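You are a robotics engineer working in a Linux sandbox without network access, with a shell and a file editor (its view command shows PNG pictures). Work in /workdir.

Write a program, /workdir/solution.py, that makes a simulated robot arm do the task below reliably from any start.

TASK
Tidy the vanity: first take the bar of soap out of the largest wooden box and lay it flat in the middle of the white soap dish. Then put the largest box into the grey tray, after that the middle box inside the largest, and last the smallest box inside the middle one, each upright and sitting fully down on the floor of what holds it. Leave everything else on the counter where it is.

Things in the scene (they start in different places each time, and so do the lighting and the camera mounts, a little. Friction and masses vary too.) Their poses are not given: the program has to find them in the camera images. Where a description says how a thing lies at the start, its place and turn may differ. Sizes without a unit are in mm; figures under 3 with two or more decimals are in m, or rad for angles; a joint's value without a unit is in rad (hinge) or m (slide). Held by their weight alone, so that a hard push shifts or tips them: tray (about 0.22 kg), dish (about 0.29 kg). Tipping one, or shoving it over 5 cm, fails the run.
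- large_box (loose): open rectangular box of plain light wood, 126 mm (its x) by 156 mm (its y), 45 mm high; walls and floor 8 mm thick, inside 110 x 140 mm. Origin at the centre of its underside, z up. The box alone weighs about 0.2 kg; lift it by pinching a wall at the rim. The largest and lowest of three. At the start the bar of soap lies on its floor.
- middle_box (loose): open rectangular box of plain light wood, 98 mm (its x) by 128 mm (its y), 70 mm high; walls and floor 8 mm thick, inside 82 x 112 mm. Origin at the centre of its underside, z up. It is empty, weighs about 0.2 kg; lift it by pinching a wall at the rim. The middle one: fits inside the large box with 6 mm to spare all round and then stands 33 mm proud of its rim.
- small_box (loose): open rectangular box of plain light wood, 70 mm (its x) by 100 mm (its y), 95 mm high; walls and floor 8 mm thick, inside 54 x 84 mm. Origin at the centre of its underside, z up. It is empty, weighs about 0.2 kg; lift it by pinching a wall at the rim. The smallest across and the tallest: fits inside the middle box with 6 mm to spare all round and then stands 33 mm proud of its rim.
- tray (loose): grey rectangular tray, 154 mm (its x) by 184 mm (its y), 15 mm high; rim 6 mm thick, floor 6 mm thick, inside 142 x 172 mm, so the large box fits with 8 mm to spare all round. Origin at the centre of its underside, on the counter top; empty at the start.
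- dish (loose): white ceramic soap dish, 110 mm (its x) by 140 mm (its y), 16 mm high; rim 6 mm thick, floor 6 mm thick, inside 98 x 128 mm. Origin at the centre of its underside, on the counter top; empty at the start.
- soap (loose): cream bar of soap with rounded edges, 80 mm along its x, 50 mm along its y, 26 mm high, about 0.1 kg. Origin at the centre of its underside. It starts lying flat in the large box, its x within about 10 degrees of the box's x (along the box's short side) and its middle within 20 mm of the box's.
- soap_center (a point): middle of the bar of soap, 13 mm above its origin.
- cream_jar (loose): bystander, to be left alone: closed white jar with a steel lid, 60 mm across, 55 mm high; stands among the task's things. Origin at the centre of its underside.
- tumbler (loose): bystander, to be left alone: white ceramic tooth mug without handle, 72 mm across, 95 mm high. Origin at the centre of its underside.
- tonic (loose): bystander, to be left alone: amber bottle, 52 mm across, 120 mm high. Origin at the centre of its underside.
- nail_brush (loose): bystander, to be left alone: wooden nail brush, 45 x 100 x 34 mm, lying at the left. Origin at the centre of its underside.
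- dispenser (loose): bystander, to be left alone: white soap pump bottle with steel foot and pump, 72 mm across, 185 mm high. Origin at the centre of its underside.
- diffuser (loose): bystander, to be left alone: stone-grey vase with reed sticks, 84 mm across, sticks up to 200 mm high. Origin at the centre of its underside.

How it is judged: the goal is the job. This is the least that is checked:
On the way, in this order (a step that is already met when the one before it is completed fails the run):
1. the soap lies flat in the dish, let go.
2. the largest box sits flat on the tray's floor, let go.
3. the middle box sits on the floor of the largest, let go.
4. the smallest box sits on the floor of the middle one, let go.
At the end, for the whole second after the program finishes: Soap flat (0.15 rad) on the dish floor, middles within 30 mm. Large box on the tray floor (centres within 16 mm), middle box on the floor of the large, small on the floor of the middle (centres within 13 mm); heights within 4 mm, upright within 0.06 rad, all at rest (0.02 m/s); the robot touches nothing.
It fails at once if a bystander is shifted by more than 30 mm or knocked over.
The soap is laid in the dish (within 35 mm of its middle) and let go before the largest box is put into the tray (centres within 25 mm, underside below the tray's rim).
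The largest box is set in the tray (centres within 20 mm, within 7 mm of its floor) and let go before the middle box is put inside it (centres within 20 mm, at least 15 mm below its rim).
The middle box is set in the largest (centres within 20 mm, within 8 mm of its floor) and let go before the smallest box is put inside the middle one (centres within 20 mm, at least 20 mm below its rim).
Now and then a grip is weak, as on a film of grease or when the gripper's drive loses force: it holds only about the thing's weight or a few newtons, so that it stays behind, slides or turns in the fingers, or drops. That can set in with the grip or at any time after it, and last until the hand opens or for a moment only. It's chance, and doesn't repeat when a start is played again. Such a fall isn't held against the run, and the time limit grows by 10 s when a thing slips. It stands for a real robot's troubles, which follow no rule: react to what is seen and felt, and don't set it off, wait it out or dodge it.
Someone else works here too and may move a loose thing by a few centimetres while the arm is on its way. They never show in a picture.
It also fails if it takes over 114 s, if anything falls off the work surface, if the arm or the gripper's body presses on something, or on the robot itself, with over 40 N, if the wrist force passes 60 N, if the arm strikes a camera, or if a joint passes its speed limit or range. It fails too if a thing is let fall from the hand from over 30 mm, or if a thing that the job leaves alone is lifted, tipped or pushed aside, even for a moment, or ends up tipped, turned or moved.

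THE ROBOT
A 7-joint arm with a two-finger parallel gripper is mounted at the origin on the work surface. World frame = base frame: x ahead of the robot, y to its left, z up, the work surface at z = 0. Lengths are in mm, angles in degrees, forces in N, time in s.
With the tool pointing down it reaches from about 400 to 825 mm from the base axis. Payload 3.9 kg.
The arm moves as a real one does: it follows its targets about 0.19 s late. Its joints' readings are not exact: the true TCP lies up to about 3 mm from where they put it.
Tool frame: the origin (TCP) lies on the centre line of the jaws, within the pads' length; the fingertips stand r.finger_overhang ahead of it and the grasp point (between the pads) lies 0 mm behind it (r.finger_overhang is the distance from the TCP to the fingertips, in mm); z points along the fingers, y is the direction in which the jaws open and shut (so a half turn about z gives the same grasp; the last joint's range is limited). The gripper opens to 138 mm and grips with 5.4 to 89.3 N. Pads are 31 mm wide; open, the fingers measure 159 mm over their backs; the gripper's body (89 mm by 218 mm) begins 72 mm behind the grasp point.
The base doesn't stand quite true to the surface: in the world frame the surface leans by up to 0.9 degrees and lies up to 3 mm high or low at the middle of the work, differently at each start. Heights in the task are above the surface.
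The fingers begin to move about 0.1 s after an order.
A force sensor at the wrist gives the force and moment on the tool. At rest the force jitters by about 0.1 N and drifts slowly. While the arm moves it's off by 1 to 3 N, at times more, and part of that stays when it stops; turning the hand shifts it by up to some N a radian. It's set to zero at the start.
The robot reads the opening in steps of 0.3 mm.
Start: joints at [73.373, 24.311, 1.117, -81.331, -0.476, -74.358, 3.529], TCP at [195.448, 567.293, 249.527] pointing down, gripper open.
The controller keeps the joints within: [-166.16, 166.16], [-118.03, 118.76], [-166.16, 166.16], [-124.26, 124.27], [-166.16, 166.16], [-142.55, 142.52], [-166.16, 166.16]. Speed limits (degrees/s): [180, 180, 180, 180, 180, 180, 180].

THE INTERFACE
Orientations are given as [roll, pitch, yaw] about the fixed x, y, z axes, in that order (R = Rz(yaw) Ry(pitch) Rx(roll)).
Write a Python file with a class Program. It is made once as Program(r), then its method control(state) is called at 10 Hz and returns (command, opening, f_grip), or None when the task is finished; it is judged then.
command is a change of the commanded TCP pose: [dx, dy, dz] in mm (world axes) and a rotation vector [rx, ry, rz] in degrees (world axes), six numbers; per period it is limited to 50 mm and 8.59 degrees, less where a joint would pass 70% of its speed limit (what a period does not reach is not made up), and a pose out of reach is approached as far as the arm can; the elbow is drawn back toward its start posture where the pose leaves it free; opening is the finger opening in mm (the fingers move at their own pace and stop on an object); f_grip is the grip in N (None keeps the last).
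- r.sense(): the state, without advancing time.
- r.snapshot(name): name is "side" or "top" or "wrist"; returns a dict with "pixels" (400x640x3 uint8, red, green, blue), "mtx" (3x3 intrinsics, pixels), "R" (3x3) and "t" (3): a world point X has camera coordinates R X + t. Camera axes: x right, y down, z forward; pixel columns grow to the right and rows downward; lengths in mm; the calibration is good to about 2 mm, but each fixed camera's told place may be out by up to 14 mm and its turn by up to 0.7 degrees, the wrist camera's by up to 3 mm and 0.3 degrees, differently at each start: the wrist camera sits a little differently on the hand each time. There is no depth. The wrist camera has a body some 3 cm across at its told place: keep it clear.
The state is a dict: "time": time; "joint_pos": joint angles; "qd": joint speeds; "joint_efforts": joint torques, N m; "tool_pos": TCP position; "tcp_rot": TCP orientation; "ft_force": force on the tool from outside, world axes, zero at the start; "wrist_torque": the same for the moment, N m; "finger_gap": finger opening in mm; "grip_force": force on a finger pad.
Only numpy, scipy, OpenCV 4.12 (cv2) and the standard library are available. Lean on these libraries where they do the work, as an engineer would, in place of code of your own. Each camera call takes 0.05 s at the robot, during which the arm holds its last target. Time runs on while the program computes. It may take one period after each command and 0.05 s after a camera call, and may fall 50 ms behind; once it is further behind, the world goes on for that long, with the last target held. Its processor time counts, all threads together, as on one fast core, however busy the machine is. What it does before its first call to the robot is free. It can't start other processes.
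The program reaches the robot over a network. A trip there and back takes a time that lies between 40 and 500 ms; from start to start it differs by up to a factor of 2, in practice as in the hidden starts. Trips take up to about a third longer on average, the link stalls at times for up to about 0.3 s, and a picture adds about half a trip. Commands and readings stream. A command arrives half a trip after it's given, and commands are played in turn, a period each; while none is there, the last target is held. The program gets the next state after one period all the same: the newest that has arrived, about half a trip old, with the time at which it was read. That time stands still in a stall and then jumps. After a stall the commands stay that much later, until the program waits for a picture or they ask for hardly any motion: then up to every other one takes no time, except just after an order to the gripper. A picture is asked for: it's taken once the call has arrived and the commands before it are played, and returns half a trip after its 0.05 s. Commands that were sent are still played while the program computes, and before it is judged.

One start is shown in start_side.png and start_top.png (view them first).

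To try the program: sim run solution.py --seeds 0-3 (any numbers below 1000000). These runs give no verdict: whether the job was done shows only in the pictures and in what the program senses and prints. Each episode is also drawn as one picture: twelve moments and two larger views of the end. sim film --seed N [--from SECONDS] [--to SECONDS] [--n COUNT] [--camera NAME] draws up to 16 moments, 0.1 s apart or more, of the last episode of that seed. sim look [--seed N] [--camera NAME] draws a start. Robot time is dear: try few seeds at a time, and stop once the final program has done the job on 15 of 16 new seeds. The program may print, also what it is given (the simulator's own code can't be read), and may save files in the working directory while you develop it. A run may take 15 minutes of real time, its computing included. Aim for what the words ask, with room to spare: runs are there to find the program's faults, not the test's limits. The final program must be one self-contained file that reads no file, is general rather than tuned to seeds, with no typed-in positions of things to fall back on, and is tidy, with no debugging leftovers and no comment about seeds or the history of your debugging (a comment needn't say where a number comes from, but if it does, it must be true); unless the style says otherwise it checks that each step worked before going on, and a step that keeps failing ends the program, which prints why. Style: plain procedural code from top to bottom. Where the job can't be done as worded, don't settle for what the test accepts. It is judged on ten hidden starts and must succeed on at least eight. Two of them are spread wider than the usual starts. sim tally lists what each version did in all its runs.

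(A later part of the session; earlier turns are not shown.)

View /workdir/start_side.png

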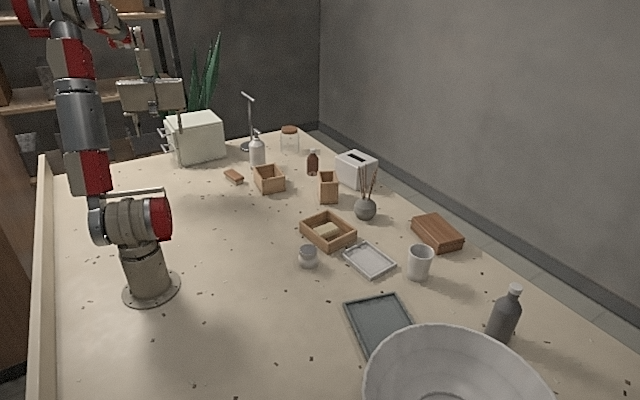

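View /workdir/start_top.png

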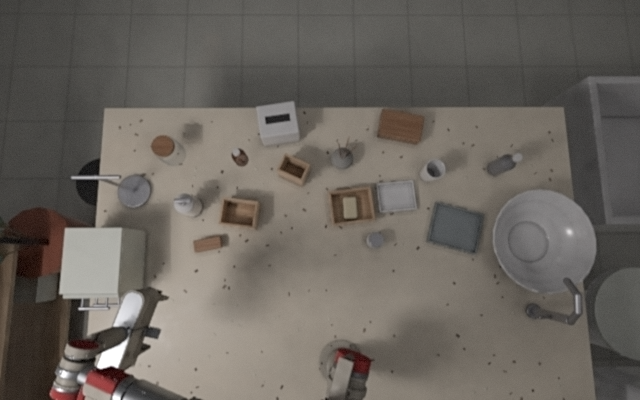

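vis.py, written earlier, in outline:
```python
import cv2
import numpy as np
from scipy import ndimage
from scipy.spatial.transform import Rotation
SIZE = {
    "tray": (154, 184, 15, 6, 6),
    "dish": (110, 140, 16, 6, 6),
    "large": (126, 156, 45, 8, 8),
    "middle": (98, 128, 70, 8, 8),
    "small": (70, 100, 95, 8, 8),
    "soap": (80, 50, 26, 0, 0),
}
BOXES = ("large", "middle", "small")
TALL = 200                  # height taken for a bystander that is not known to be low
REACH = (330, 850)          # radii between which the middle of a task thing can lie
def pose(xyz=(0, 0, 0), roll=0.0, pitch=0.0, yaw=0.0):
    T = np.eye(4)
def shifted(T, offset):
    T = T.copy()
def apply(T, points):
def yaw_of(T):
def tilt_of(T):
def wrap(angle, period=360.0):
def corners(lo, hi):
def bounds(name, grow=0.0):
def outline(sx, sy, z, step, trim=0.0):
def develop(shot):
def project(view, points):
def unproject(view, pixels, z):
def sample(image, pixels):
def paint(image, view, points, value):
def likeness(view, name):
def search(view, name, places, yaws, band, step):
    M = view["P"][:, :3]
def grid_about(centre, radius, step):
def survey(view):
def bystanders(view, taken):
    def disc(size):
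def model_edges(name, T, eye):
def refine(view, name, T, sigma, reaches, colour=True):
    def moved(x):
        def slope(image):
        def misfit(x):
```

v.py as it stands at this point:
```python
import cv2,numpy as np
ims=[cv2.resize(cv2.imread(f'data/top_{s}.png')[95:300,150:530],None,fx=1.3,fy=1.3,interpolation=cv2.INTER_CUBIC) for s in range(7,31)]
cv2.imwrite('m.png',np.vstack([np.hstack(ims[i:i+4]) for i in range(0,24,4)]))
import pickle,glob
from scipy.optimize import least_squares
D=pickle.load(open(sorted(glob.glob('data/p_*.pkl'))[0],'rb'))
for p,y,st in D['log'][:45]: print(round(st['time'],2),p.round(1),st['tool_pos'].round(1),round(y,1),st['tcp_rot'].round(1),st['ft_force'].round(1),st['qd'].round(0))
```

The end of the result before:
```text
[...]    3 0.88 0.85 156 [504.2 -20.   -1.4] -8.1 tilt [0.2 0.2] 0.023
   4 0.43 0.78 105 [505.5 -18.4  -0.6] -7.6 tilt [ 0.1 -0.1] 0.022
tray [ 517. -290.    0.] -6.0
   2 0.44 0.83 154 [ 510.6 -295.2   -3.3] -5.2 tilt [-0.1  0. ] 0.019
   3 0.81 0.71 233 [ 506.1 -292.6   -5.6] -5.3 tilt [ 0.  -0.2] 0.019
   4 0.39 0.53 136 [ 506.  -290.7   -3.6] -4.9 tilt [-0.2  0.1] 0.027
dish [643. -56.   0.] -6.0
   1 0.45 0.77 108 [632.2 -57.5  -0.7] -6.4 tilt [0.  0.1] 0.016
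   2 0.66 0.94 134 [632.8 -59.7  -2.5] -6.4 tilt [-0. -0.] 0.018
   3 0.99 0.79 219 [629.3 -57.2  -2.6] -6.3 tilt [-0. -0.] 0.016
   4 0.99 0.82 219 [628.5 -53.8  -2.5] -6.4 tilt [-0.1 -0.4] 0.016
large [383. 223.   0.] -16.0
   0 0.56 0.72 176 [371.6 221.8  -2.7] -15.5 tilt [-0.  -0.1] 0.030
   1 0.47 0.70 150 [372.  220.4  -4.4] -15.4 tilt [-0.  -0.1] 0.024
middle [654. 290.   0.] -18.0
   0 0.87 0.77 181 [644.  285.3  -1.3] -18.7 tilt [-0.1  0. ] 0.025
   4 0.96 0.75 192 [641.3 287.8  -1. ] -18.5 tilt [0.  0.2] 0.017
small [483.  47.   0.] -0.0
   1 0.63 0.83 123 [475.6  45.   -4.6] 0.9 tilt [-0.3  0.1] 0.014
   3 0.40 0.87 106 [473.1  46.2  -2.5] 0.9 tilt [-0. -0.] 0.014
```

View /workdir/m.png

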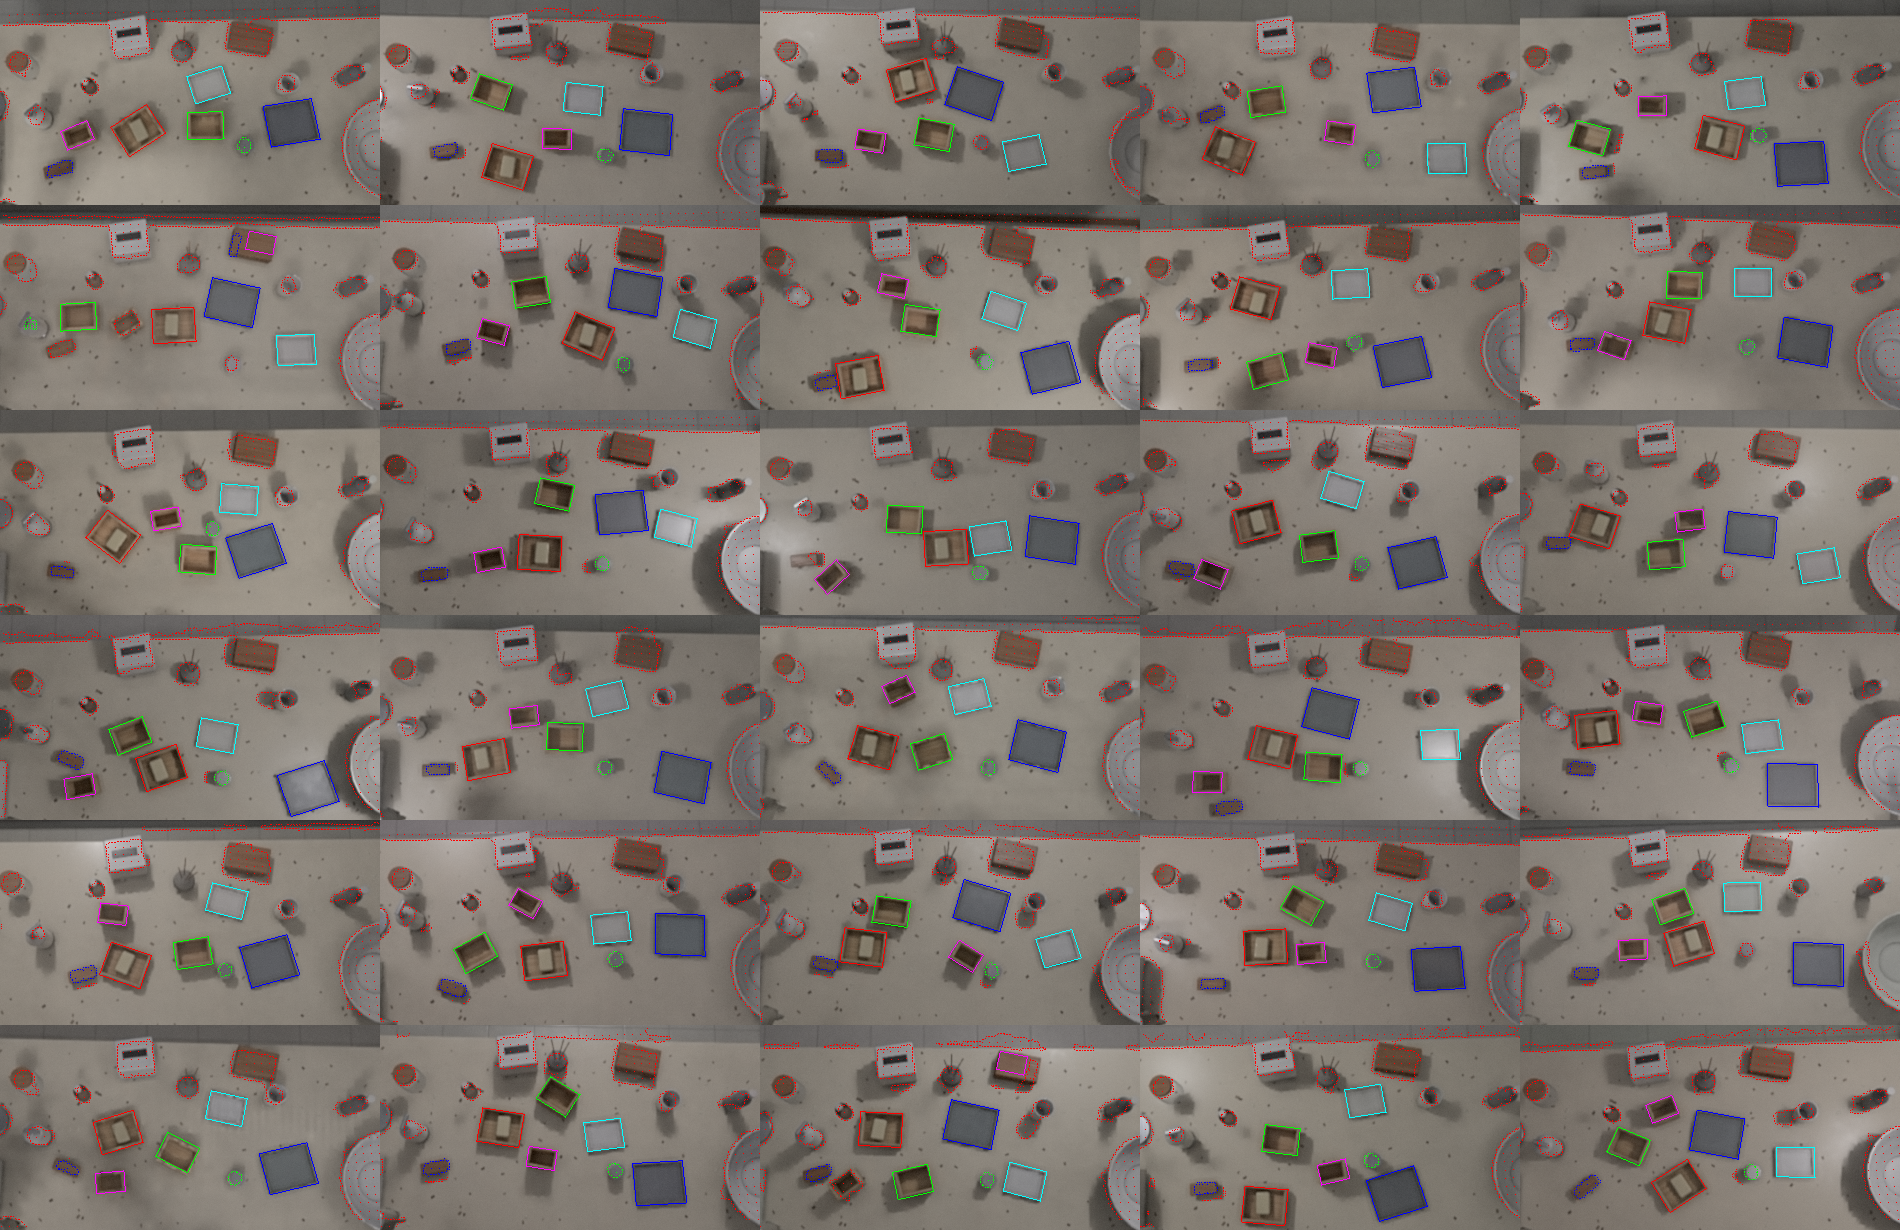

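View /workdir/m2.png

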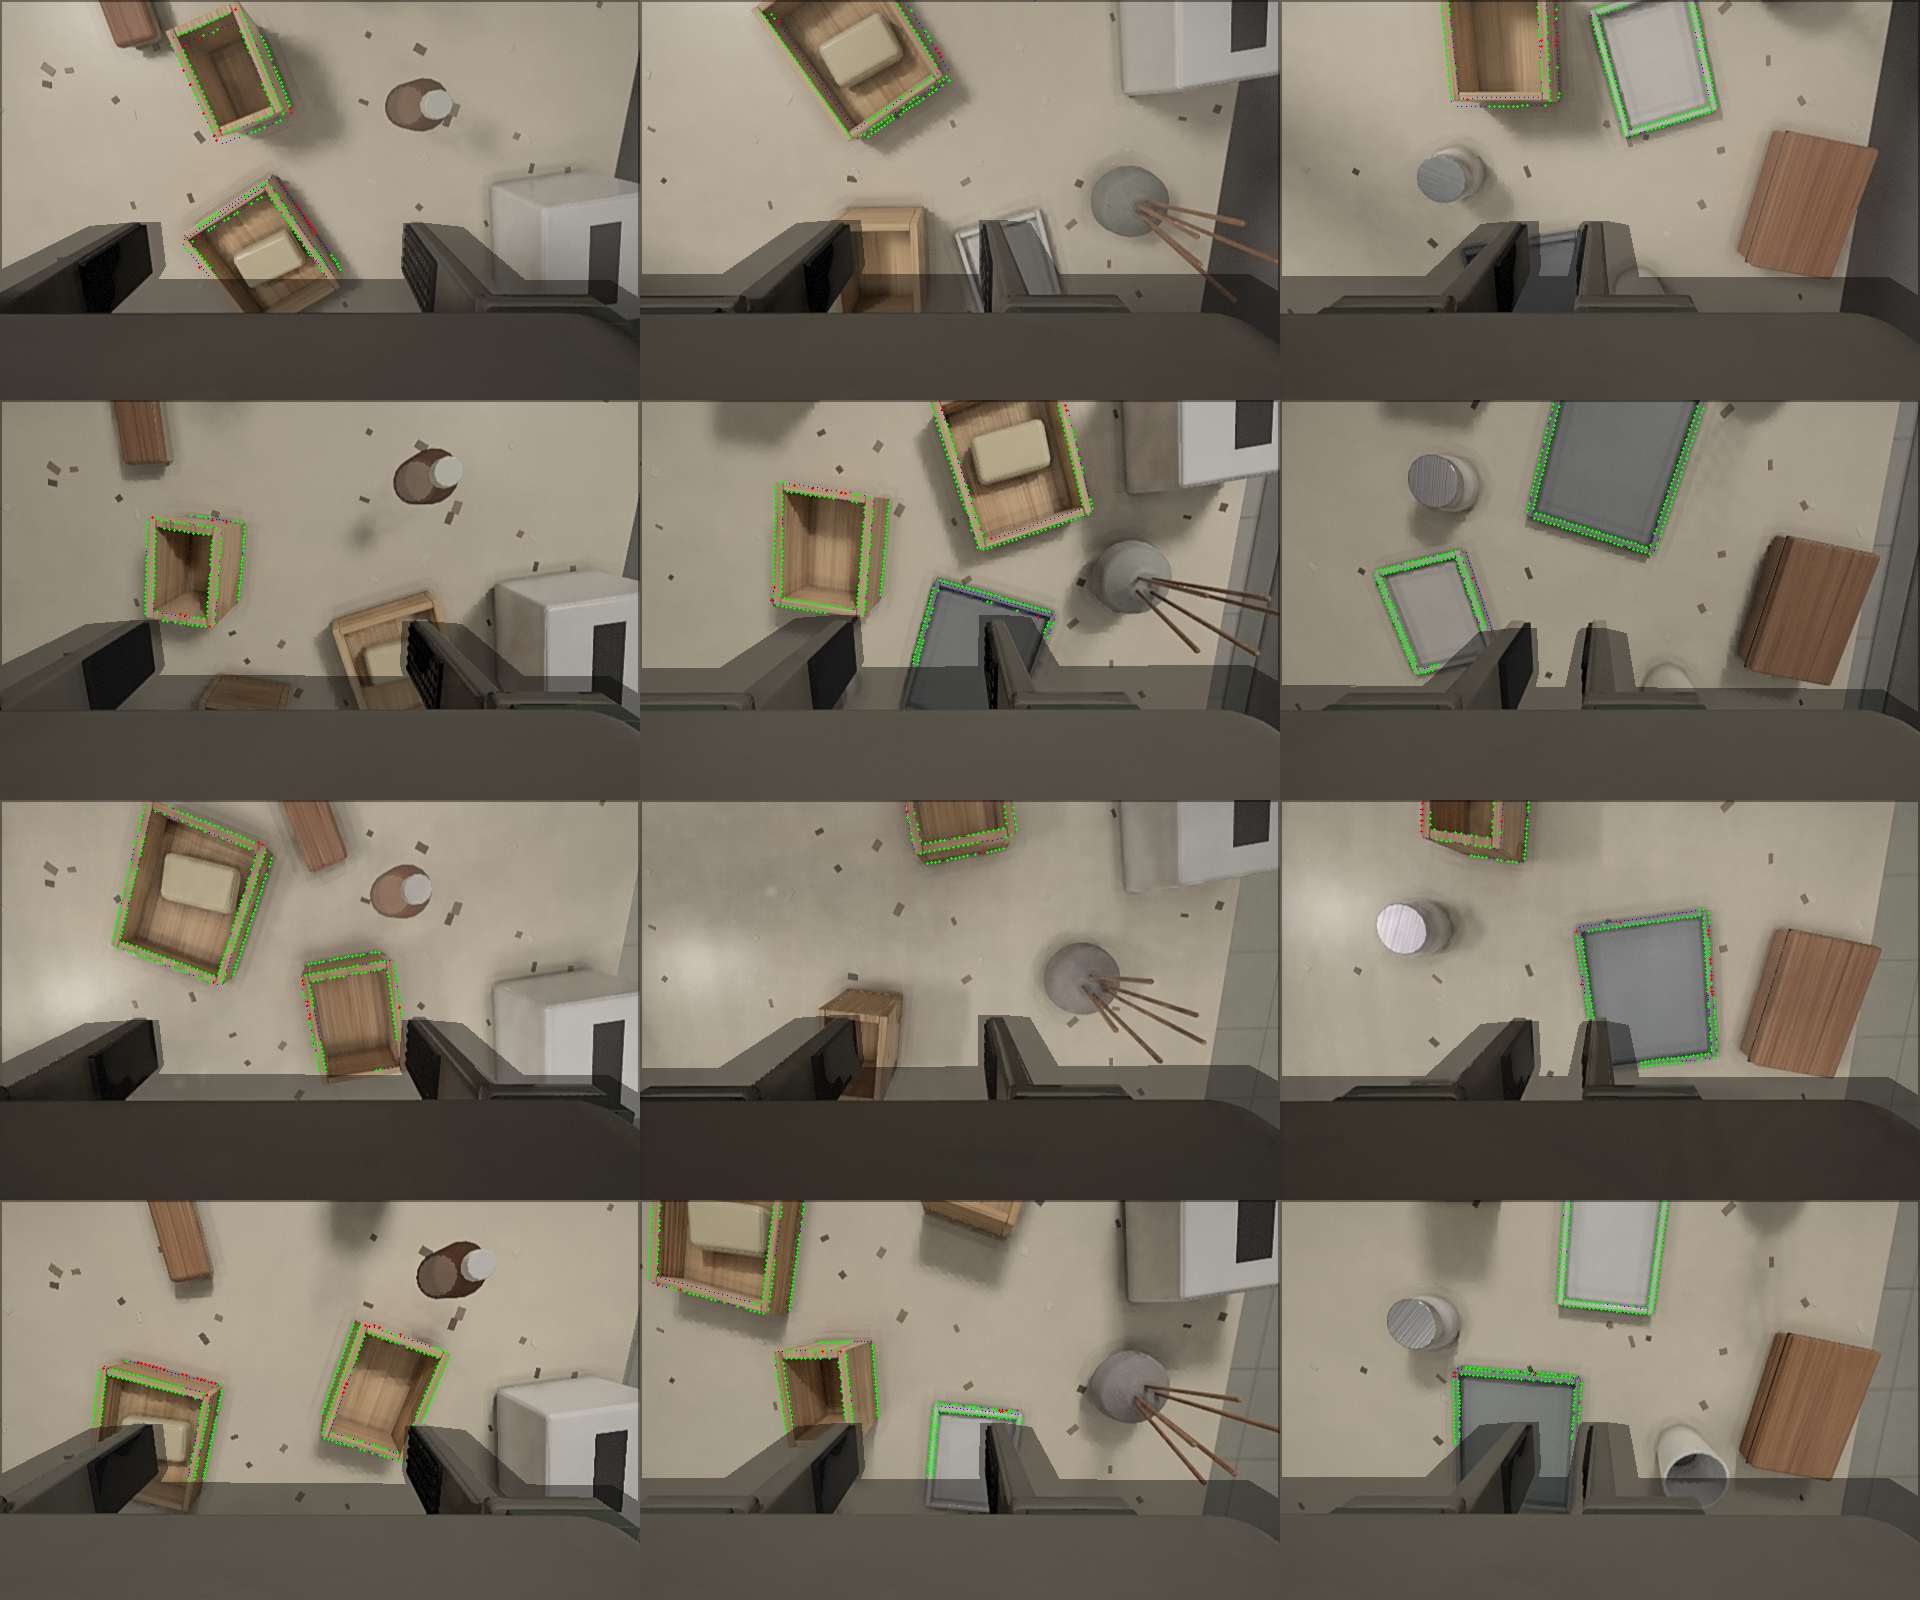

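```bash
cd /workdir; cat > v.py <<'E'
from vis import *
import pickle,glob
fs=sorted(glob.glob('data/p_*.pkl'))
rows=[]
for f,i,(x,y) in [(0,0,(160,150)),(0,2,(120,0)),(3,1,(0,0)),(2,0,(90,0))]:
    c=pickle.load(open(fs[f],'rb'))['w'][i][0]; v=develop(c)
    for k in ('warm','lime'): v[k]-=np.median(v[k][:280:4,::4])
    a=cv2.applyColorMap(np.clip(60+v['warm']*350,0,255).astype(np.uint8),cv2.COLORMAP_TURBO)
    b=cv2.applyColorMap(np.clip(128+v['lime']*1500,0,255).astype(np.uint8),cv2.COLORMAP_TURBO)
    rows.append(np.hstack([cv2.resize(m[y:y+150,x:x+210],None,fx=3,fy=3,interpolation=cv2.INTER_NEAREST) for m in (c['pixels'][...,::-1],a,b)]))
cv2.imwrite('m.png',np.vstack(rows))
g=develop(pickle.load(open(fs[2],'rb'))['w'][2][0])['light']
for col in range(10,560,40):
    d=abs(np.diff(g[290:315,col-5:col+5].mean(1))); k=d.argmax(); print(col,290+k+0.5*(d[k-1]-d[k+1])/(d[k-1]-2*d[k]+d[k+1]))
E
python3 v.py
```

View /workdir/m.png

```text
10 300.4265832602978
50 299.8378734588623
90 295.9149577766657
130 295.8719888776541
170 296.15254332125187
210 299.74783661961555
250 299.8614705502987
290 299.729401409626
330 294.919351965189
370 295.6412673294544
410 295.2489060461521
450 298.8763321712613
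490 298.9083770662546
530 298.85123862326145
```

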